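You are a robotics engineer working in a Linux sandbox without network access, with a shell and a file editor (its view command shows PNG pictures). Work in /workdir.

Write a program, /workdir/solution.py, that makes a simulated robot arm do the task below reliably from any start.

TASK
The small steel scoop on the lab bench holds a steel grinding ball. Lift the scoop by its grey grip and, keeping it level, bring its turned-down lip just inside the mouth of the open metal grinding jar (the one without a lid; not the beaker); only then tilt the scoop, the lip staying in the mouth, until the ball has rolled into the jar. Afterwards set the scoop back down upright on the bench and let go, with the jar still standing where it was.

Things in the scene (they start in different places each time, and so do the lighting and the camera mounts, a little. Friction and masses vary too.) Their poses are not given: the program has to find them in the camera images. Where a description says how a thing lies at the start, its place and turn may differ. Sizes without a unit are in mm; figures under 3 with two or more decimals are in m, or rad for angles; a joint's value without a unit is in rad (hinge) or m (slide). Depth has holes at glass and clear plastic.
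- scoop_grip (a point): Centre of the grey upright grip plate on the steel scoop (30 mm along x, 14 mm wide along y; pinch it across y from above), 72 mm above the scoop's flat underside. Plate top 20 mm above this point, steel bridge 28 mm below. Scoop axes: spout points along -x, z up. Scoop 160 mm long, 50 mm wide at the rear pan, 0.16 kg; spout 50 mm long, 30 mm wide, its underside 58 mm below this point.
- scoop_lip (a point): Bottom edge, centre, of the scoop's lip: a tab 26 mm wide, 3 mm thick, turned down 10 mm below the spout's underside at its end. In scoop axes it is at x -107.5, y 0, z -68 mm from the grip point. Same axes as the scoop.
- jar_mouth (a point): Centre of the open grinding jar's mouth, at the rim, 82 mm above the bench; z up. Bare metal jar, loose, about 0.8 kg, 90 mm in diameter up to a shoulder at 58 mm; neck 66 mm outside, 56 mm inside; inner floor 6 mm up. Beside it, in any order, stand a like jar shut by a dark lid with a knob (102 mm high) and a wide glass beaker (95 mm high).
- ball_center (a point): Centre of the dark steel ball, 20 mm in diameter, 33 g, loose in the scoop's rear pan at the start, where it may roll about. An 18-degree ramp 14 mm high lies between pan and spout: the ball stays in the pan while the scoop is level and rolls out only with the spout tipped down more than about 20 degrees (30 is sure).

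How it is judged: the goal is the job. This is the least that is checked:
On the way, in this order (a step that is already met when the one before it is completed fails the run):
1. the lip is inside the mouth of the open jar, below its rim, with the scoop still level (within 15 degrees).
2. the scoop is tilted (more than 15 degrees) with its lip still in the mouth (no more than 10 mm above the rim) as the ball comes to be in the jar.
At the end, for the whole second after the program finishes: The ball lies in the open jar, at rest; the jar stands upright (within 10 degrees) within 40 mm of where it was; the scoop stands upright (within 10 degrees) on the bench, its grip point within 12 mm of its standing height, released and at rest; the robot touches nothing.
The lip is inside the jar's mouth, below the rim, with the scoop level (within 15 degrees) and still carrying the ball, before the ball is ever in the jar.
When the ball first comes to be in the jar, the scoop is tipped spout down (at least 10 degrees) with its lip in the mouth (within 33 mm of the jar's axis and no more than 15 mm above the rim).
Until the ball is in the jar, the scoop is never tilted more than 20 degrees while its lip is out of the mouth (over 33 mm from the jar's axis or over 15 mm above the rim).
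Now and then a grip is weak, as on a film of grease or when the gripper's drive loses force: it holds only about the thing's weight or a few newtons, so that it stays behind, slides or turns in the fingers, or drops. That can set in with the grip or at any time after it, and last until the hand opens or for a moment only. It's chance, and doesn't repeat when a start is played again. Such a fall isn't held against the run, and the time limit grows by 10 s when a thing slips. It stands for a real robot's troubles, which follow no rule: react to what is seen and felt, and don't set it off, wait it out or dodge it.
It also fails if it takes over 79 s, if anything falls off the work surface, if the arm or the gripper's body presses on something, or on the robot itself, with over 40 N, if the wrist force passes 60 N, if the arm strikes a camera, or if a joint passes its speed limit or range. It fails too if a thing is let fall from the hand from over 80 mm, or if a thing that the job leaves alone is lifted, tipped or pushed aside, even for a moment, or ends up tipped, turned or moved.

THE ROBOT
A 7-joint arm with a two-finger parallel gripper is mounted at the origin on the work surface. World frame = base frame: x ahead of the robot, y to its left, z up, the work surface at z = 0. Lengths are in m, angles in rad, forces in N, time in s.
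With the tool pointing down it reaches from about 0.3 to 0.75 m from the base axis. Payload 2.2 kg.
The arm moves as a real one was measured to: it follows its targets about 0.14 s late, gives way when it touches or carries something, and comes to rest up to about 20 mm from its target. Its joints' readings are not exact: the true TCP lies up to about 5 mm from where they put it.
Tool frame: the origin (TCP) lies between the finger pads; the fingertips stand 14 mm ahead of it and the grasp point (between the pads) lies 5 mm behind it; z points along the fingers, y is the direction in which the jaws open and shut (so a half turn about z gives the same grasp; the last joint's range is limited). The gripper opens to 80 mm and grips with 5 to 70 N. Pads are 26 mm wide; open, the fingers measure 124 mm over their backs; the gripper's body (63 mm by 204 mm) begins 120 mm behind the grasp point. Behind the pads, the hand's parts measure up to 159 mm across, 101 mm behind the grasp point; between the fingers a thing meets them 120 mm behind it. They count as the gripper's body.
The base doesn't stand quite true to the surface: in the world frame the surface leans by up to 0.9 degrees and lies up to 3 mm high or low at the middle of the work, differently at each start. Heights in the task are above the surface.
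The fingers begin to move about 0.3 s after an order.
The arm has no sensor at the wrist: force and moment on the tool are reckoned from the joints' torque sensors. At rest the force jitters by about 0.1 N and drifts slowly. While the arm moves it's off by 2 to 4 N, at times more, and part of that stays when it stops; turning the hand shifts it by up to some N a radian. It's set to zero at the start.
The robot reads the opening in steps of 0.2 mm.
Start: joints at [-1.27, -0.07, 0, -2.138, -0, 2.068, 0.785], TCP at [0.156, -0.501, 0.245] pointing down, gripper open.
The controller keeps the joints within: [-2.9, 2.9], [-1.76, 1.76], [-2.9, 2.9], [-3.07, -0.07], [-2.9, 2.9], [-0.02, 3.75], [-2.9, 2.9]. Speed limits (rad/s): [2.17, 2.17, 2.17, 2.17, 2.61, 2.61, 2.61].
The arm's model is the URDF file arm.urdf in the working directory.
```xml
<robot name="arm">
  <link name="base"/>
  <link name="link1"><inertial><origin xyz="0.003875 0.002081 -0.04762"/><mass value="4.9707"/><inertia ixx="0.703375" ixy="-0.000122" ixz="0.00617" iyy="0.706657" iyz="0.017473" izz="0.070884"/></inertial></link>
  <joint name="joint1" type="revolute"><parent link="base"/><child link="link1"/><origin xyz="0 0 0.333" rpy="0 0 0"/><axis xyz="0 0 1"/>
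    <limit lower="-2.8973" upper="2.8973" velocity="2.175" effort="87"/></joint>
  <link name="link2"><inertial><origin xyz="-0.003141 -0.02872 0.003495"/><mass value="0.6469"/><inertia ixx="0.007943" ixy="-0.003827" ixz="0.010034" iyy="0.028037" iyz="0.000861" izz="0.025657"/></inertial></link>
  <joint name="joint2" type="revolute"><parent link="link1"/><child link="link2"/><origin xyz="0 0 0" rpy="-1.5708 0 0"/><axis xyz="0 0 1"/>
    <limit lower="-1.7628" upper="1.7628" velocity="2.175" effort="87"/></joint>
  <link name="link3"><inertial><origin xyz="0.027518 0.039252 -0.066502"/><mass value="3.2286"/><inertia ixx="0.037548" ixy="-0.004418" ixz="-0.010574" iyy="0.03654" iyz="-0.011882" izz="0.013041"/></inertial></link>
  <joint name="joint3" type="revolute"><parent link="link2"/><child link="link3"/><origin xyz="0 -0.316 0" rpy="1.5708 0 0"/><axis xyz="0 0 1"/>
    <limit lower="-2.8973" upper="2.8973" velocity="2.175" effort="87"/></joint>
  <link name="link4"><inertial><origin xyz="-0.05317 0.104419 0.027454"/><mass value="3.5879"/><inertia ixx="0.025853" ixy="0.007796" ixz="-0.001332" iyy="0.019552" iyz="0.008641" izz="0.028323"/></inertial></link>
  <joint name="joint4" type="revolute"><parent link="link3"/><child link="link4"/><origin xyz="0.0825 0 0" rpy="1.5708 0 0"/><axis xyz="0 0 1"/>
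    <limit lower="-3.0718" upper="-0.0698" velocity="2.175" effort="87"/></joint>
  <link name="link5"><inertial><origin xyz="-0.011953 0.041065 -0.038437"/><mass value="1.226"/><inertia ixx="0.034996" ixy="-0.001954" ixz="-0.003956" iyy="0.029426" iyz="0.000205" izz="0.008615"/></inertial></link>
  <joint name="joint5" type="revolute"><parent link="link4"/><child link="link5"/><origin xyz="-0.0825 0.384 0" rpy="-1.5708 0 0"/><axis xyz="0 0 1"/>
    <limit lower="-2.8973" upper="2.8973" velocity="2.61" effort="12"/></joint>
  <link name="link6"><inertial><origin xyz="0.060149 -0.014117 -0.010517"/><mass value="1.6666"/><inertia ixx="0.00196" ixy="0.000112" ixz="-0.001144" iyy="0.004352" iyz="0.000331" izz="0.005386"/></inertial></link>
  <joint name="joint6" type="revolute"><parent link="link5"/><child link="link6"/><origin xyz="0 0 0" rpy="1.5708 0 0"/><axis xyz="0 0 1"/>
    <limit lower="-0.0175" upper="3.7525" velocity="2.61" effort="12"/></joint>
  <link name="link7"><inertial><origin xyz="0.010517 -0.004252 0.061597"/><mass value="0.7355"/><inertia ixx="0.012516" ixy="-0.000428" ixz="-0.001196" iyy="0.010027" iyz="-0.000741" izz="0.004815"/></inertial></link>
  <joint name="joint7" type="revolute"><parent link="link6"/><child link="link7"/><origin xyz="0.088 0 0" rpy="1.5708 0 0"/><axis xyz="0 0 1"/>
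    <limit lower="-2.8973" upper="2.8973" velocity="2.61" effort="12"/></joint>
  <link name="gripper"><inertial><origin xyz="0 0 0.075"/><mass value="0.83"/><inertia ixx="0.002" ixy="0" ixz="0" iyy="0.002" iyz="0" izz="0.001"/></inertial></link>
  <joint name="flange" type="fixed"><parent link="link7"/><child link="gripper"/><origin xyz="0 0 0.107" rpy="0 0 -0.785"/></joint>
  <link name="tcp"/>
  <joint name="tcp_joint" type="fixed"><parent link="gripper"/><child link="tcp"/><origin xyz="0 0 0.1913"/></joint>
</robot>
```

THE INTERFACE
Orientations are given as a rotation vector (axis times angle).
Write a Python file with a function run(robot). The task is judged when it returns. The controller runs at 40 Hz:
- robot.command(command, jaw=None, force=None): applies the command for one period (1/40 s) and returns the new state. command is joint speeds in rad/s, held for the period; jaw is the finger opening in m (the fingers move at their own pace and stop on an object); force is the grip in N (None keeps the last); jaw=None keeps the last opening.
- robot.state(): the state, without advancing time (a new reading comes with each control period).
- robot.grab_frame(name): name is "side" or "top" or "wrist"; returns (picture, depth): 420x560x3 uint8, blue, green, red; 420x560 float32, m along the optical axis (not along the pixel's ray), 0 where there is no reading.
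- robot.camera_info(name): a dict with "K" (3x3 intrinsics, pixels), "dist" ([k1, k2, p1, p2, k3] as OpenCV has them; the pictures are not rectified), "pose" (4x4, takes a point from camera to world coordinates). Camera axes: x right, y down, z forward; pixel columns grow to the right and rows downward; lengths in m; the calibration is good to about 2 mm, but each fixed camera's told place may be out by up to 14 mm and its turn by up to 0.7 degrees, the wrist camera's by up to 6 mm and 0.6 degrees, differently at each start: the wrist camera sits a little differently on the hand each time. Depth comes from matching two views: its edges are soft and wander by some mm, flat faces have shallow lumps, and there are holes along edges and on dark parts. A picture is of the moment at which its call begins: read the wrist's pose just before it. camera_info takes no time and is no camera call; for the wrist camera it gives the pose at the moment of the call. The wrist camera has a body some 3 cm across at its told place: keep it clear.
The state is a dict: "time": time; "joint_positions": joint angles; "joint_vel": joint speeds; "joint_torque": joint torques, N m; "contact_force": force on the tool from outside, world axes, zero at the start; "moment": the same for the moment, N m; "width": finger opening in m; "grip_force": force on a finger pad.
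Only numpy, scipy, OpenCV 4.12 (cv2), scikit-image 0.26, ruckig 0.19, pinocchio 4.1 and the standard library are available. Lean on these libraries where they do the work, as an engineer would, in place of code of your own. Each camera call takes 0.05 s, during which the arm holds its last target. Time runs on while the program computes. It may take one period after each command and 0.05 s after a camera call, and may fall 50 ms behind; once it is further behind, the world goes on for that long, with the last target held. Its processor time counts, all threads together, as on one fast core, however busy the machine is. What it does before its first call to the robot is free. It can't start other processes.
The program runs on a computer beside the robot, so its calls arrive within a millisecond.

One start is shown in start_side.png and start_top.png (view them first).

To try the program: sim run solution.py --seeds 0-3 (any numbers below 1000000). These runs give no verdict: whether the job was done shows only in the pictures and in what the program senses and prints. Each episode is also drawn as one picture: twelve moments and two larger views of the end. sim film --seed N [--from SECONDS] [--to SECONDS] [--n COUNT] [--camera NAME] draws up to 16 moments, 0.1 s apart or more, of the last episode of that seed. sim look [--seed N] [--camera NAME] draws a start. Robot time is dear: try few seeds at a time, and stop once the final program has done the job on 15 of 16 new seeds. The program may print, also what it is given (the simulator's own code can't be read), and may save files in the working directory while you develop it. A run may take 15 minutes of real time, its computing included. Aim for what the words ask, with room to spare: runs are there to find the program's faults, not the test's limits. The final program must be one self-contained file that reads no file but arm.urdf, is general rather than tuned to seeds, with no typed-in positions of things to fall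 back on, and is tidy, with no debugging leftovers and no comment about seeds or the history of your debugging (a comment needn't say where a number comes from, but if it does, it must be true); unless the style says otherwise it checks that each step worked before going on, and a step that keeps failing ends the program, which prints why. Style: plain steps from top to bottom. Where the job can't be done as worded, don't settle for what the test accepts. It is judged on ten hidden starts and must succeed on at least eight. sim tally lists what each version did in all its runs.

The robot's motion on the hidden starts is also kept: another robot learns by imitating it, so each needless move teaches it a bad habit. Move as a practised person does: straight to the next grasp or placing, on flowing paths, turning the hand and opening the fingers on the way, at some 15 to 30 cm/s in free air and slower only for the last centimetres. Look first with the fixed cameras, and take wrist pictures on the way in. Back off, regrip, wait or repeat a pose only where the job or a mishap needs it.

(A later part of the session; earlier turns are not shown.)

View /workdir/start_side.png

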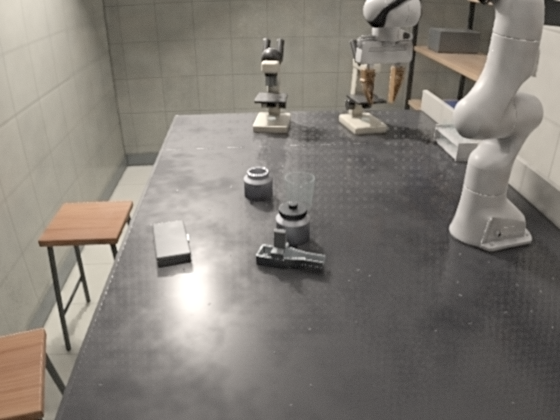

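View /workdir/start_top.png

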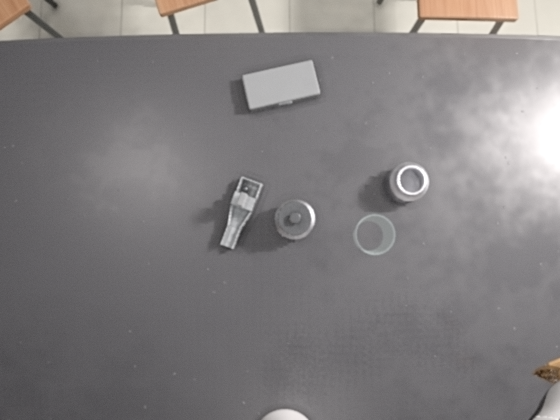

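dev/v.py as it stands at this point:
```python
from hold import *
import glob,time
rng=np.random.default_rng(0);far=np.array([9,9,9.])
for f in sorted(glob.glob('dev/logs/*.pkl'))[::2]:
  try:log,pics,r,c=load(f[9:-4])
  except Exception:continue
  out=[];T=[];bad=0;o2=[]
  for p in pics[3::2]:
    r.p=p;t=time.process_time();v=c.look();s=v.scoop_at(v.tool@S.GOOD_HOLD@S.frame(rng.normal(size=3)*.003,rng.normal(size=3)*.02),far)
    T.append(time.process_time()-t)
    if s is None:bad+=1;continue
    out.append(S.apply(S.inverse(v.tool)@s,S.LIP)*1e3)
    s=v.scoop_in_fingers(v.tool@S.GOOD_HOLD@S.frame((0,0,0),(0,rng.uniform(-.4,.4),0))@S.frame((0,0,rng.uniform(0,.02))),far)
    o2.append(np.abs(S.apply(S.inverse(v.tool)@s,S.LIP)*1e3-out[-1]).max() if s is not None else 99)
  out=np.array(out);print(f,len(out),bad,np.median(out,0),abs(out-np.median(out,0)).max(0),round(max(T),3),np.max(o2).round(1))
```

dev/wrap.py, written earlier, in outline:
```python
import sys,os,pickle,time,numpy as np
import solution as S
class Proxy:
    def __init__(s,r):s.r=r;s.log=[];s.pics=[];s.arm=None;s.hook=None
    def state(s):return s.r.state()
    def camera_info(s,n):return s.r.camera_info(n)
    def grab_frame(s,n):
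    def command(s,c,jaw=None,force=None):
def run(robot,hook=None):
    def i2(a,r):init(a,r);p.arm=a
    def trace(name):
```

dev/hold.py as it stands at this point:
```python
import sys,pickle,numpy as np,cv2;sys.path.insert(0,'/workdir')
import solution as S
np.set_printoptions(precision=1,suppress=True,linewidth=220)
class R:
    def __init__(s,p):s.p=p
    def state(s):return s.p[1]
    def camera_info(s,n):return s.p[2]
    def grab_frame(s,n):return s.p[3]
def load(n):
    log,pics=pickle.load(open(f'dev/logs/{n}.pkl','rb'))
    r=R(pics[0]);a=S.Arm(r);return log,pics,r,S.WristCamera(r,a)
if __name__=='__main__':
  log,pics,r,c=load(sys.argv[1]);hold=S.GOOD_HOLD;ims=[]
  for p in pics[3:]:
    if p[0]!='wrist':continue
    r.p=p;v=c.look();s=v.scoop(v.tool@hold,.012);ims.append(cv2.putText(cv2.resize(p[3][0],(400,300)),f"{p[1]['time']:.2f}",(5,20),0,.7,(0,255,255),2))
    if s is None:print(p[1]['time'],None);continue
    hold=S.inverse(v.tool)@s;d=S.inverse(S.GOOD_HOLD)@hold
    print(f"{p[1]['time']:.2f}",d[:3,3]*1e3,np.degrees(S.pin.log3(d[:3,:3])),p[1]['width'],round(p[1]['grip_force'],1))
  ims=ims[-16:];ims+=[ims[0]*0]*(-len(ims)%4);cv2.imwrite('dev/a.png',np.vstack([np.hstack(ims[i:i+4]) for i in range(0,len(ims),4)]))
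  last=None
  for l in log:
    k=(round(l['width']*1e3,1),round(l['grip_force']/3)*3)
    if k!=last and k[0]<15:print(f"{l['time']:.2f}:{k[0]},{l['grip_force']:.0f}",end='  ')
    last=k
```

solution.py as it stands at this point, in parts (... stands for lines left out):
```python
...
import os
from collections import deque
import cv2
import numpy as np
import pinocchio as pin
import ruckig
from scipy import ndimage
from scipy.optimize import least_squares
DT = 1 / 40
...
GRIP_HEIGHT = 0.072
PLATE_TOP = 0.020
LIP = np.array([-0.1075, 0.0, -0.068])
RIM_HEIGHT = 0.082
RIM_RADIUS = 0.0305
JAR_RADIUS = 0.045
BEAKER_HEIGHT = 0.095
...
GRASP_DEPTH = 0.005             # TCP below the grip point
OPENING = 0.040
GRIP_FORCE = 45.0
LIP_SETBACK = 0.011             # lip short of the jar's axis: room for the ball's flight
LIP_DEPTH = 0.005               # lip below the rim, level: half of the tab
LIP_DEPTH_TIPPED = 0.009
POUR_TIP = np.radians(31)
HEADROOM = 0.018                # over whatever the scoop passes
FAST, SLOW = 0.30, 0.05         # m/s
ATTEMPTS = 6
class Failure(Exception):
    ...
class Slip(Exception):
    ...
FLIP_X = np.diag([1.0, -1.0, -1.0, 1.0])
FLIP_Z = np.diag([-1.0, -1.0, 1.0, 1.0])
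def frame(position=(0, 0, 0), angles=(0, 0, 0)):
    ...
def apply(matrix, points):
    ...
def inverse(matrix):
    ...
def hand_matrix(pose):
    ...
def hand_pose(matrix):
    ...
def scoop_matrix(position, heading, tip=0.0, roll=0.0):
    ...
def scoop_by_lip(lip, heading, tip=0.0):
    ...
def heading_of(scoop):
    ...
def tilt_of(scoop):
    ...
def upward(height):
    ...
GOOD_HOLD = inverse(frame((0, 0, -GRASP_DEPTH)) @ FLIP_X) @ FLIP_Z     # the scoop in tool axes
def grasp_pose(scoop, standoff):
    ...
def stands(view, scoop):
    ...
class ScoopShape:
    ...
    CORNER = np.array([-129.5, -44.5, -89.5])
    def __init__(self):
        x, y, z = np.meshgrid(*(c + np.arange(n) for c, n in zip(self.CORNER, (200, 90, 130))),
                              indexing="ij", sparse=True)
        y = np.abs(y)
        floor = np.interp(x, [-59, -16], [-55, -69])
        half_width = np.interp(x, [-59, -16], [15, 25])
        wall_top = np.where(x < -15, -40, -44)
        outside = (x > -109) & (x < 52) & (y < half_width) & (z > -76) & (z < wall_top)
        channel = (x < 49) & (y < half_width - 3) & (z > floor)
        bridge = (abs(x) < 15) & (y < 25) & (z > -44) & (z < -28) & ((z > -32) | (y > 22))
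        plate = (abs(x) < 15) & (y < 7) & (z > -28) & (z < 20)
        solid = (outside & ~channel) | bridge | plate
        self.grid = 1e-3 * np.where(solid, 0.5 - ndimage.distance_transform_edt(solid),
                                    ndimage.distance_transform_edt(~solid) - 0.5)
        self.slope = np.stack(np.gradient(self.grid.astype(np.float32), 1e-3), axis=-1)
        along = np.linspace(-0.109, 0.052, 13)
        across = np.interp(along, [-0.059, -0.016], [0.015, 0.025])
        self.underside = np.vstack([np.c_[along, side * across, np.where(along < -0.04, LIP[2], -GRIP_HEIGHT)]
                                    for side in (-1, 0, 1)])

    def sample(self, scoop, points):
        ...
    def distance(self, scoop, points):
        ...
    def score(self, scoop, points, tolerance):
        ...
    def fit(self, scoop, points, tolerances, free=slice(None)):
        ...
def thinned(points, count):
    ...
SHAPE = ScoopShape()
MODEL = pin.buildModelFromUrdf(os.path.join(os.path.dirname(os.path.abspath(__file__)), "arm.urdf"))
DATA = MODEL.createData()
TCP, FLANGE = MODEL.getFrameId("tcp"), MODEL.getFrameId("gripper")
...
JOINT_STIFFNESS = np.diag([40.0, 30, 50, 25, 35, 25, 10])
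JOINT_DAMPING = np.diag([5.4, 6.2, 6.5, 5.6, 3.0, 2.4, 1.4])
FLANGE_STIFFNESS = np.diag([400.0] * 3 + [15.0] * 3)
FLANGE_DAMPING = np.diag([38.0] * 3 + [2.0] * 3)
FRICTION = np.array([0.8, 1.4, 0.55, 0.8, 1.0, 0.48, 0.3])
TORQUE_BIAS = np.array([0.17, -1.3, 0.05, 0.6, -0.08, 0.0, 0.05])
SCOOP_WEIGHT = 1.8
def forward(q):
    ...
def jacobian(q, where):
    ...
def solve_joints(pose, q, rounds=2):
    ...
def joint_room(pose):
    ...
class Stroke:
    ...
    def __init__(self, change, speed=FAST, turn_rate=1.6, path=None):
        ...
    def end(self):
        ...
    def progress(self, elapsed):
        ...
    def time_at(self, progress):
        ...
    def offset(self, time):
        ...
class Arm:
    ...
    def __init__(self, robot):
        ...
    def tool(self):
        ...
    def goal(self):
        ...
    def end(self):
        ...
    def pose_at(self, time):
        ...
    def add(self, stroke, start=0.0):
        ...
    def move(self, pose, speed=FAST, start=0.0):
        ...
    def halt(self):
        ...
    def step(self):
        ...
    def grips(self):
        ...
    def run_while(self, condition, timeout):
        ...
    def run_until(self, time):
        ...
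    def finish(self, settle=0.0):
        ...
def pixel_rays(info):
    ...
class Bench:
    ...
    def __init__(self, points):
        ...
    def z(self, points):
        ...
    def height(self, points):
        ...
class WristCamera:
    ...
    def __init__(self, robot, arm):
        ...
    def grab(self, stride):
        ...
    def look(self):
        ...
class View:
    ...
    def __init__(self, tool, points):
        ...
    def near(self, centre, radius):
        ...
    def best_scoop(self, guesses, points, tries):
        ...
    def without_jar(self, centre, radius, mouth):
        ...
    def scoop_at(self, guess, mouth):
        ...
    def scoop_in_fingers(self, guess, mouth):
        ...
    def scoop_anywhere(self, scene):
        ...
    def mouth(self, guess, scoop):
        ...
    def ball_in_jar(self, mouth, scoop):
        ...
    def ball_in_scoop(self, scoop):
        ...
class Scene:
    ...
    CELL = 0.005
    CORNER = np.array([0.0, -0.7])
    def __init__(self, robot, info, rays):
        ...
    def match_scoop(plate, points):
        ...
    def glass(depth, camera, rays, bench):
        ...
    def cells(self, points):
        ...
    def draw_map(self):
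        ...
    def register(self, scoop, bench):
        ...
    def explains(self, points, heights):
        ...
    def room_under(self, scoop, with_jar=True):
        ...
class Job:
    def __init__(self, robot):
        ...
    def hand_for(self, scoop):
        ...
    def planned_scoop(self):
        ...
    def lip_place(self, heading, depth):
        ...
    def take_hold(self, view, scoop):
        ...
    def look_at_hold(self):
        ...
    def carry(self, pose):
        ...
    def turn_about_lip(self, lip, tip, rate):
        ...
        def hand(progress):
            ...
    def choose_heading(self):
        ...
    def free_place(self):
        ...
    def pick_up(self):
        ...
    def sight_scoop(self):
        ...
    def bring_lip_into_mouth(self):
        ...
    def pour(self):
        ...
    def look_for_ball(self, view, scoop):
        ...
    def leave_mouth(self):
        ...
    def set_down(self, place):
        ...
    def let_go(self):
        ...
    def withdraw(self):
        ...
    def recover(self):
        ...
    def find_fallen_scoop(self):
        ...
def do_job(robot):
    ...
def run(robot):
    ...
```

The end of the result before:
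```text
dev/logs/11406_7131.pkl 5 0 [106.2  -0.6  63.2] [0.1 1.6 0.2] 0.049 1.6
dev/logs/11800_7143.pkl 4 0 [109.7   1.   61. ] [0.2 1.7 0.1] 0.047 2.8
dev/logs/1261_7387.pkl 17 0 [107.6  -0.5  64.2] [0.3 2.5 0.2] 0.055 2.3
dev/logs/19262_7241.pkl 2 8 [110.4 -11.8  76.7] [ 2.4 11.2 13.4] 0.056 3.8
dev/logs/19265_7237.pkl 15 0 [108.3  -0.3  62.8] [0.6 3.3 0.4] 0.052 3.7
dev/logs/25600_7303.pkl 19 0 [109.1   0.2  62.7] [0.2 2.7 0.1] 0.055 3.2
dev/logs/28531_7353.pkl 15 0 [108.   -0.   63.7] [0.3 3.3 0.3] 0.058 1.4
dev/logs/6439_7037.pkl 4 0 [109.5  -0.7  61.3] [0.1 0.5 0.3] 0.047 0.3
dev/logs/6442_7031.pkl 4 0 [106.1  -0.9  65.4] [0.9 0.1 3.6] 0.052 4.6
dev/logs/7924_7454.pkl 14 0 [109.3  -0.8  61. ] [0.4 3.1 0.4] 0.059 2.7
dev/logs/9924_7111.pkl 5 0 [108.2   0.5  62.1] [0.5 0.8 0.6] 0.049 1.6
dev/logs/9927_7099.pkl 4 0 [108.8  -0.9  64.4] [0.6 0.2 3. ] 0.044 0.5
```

```bash
cd /workdir; python3 - <<'E'
s=open('solution.py').read()
s=s.replace('''        self.grid = 1e-3 * np.where(solid, 0.5 - ndimage.distance_transform_edt(solid),
                                    ndimage.distance_transform_edt(~solid) - 0.5)
''','''        sharp = np.where(solid, 0.5 - ndimage.distance_transform_edt(solid),
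                         ndimage.distance_transform_edt(~solid) - 0.5)
        self.grid = 1e-3 * ndimage.gaussian_filter(sharp, (1, 2, 1))    # thin walls become ridges, as in depth
''')
open('solution.py','w').write(s)
E
OMP_NUM_THREADS=1 python3 dev/v.py; OMP_NUM_THREADS=1 python3 - <<'E'
import sys;sys.path.insert(0,'dev')
from hold import *
import cProfile,pstats
log,pics,r,c=load('26462_7295');r.p=pics[10];far=np.ones(3)*9
def f():
  for i in range(20):v=c.look();s=v.scoop_at(v.tool@S.GOOD_HOLD,far)
cProfile.run('f()','/tmp/p');pstats.Stats('/tmp/p').sort_stats('tottime').print_stats(10)
E
```

```text
dev/logs/11406_7131.pkl 5 0 [106.4  -0.1  63.1] [0.1 0.9 0.1] 0.054 0.4
dev/logs/11800_7143.pkl 4 0 [109.8   0.6  60.9] [0.2 0.7 0.1] 0.045 0.7
dev/logs/1261_7387.pkl 17 0 [107.7  -0.1  64.1] [0.2 1.7 0.2] 0.049 1.4
dev/logs/19262_7241.pkl 2 8 [109.6 -11.7  76.6] [ 1.5 11.2 13.4] 0.052 2.0
dev/logs/19265_7237.pkl 15 0 [108.5   0.3  62.7] [0.3 0.9 0.4] 0.054 0.7
dev/logs/25600_7303.pkl 19 0 [109.2   0.9  62.6] [0.2 0.9 0.2] 0.055 1.0
dev/logs/28531_7353.pkl 15 0 [108.2   0.6  63.7] [0.3 1.5 0.3] 0.056 0.9
dev/logs/6439_7037.pkl 4 0 [109.7   0.   61.2] [0.  0.4 0.3] 0.055 0.4
dev/logs/6442_7031.pkl 4 0 [106.3  -0.4  65.3] [0.8 0.6 3.6] 0.049 0.6
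dev/logs/7924_7454.pkl 14 0 [109.3   0.   61. ] [0.4 1.1 0.4] 0.052 1.1
dev/logs/9924_7111.pkl 5 0 [108.2   0.7  62. ] [0.5 0.2 0.6] 0.05 0.5
dev/logs/9927_7099.pkl 4 0 [109.    0.2  64.4] [0.5 0.6 3. ] 0.047 0.8
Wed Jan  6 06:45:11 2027    /tmp/p

         67904 function calls in 0.982 seconds

   Ordered by: internal time
   List reduced from 127 to 10 due to restriction <10>

   ncalls  tottime  percall  cumtime  percall filename:lineno(function)
      480    0.284    0.001    0.349    0.001 /workdir/solution.py:146(sample)
       20    0.110    0.006    0.172    0.009 /workdir/solution.py:399(grab)
       20    0.065    0.003    0.444    0.022 /workdir/solution.py:160(fit)
       40    0.058    0.001    0.058    0.001 /workdir/solution.py:65(apply)
       20    0.058    0.003    0.111    0.006 /workdir/solution.py:360(__init__)
       20    0.053    0.003    0.382    0.019 /workdir/solution.py:407(look)
      680    0.034    0.000    0.034    0.000 {method 'reduce' of 'numpy.ufunc' objects}
       20    0.030    0.002    0.030    0.002 {morphologyEx}
```

```bash
cd /workdir; rm dev/logs/*; cat > dev/drop.py <<'E'
import sys,os,json;sys.path.insert(0,'/workdir/dev')
import wrap,numpy as np
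def run(r):
    cases=json.load(open('/workdir/dev/cases.json'))
    for k,c in enumerate(cases):
        try:os.mkdir(f'/workdir/dev/lock/{k}');break
        except FileExistsError:pass
    print('case',c);mark,delay,dur,w=c;T={}
    def hook(p,jaw,force):
        t=p.state()['time']
        if 't' not in T and any(n.startswith('<'+mark) for n in p.notes):T['t']=t+delay
        if 't' in T and t>=T['t'] and t<T['t']+dur and jaw==0:
            if 'said' not in T:T['said']=1;print('inject',round(t,2))
            return (w,force) if w<1 else (jaw,w)
        return jaw,force
    wrap.run(r,hook)
E
cat > dev/go.sh <<'E'
rm -rf dev/lock; mkdir dev/lock; echo "$2" > dev/cases.json; sim run dev/drop.py --seeds $1 | grep -v -e printed
E
sim run dev/wrap.py --seeds 23-26 | grep -v -e drawn -e printed
sh dev/go.sh 27-30 '[["pick_up",0.0,0.5,0.016],["pick_up",0.7,0.5,0.016],["pick_up",1.5,0.5,0.016],["bring",-0.0,0.5,0.016]]'
```

```text
seed 23: ran (15.85 s)
  peaks (forces smoothed over 0.04 s; joint_speed as a share of its limit): {'wrist_N': 3.84, 'joint_speed': 0.59}
    [14.55] Done: the ball is in the jar.
    <pick_up 4.2> 7.0:r10z10.2t0 7.5:r10z-5.1t0 <bring_lip_into_mouth 7.5> 9.1:r9z-8.5t31 <pour 9.1> <let_go 13.5> <set_down 13.5> <withdraw 14.6>
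    log 20492_7996
seed 24: ran (13.97 s)
  peaks (forces smoothed over 0.04 s; joint_speed as a share of its limit): {'wrist_N': 2.89, 'joint_speed': 0.46}
    [12.68] Done: the ball is in the jar.
    <pick_up 4.6> 6.3:r11z12.3t0 6.9:r10z-5.1t0 <bring_lip_into_mouth 6.9> 8.4:r10z-8.4t31 <pour 8.4> <let_go 11.7> <set_down 11.7> <withdraw 12.7>
    log 20495_7987
seed 25: ran (16.3 s)
  peaks (forces smoothed over 0.04 s; joint_speed as a share of its limit): {'wrist_N': 3.28, 'joint_speed': 0.63}
    [15.00] Done: the ball is in the jar.
    <pick_up 4.6> 7.0:r11z21.5t0 7.8:r11z-5.2t0 <bring_lip_into_mouth 7.8> 9.4:r9z-8.4t31 <pour 9.4> <let_go 14.0> <set_down 14.0> <withdraw 15.0>
    log 20498_7994
seed 26: ran (16.82 s)
  peaks (forces smoothed over 0.04 s; joint_speed as a share of its limit): {'wrist_N': 3.81, 'joint_speed': 0.47}
    [15.53] Done: the ball is in the jar.
    <pick_up 4.6> 7.7:r11z7.6t0 8.2:r11z-4.9t0 <bring_lip_into_mouth 8.2> 9.8:r9z-8.6t31 <pour 9.8> <let_go 14.5> <set_down 14.5> <withdraw 15.5>
    log 20496_8008
4 run
seed 27: ran (22.77 s, 0.1 s of it while the program computed)
  peaks (forces smoothed over 0.04 s; joint_speed as a share of its limit): {'wrist_N': 3.89, 'joint_speed': 0.54}
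    case ['pick_up', 0.0, 0.5, 0.016]
    inject 4.72
    [5.10] Mishap: the grip gave way
    [21.48] Done: the ball is in the jar.
    <pick_up 4.7> <let_go 5.8> <let_go 5.9> <find_fallen_scoop 7.1> <recover 7.1> <pick_up 8.7> 12.7:r11z14.8t1 13.3:r11z-5.8t1 <bring_lip_into_mouth 13.3> 14.8:r10z-8.6t31 <pour 14.8> <let_go 20.4> <set_down 20.4> <withdraw 21.5>
    log 25519_8114
seed 28: ran (21.73 s, 0.08 s of it while the program computed)
  peaks (forces smoothed over 0.04 s; joint_speed as a share of its limit): {'wrist_N': 3.03, 'joint_speed': 0.5}
    case ['pick_up', 0.7, 0.5, 0.016]
    inject 5.12
    [5.45] Mishap: the grip gave way
    [20.43] The scoop is empty, but the ball was not seen in the jar.
    <pick_up 4.4> <let_go 6.1> <find_fallen_scoop 7.0> <recover 7.0> <pick_up 8.7> 12.1:r10z7.0t0 12.6:r11z-6.1t0 <bring_lip_into_mouth 12.6> 14.2:r10z-8.7t31 14.3:r10z-8.4t31 14.4:r10z-8.4t31 <pour 14.4> 15.3:r10z14.6t4 <let_go 19.4> <set_down 19.4> <withdraw 20.4>
    log 25521_8112
seed 29: ran (11.49 s, 0.12 s of it while the program computed)
  peaks (forces smoothed over 0.04 s; joint_speed as a share of its limit): {'wrist_N': 3.6, 'joint_speed': 0.56}
    case ['bring', -0.0, 0.5, 0.016]
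    inject 7.12
    [7.45] Mishap: the grip gave way
    [8.12] Mishap: the scoop has moved in the fingers
    [10.19] Stopped: the scoop's grip is out of the arm's reach
    <pick_up 4.4> 6.3:r9z21.3t0 7.1:r11z-5.5t0 <bring_lip_into_mouth 7.1> <let_go 8.9> <find_fallen_scoop 10.2> <recover 10.2>
    log 25522_8090
seed 30: ran (18.94 s, 0.14 s of it while the program computed)
  peaks (forces smoothed over 0.04 s; joint_speed as a share of its limit): {'wrist_N': 3.03, 'joint_speed': 0.64}
    case ['pick_up', 1.5, 0.5, 0.016]
    inject 5.92
    [6.25] Mishap: the grip gave way
    [8.12] Mishap: the scoop has moved in the fingers
    [15.38] Mishap: the fingers have no firm hold on the grip
    [17.64] Stopped: the scoop has fallen over, and its grip cannot be taken from above
    <pick_up 4.4> <let_go 8.9> <find_fallen_scoop 10.6> <recover 10.6> <let_go 16.1>
    log 25526_8101
seed 27 drawn, picture: /workdir/pics/film_45_27.png
seed 28 drawn, picture: /workdir/pics/film_45_28.png
seed 29 drawn, picture: /workdir/pics/film_45_29.png
seed 30 drawn, picture: /workdir/pics/film_45_30.png
4 run
```

```bash
cd /workdir; cat > dev/sheet.py <<'E'
import sys,pickle,numpy as np,cv2
ims=[]
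for a in sys.argv[1:]:
  n,t0,t1=a.split(':');log,pics=pickle.load(open(f'dev/logs/{n}.pkl','rb'))
  ims+=[cv2.putText(cv2.resize(p[3][0],(400,300)),f"{n[:5]} {p[1]['time']:.2f} w{p[1]['width']*1e3:.0f} f{p[1]['grip_force']:.0f}",(5,20),0,.6,(0,255,255),2) for p in pics if float(t0)<=p[1]['time']<=float(t1)]
ims+=[ims[0]*0]*(-len(ims)%4);cv2.imwrite('dev/a.png',np.vstack([np.hstack(ims[i:i+4]) for i in range(0,len(ims),4)]))
E
python3 dev/sheet.py 25521_8112:5.3:9 25522_8090:7.3:11 25526_8101:6:18
```

View /workdir/dev/a.png

View /workdir/pics/film_45_28.png

View /workdir/pics/film_45_30.png

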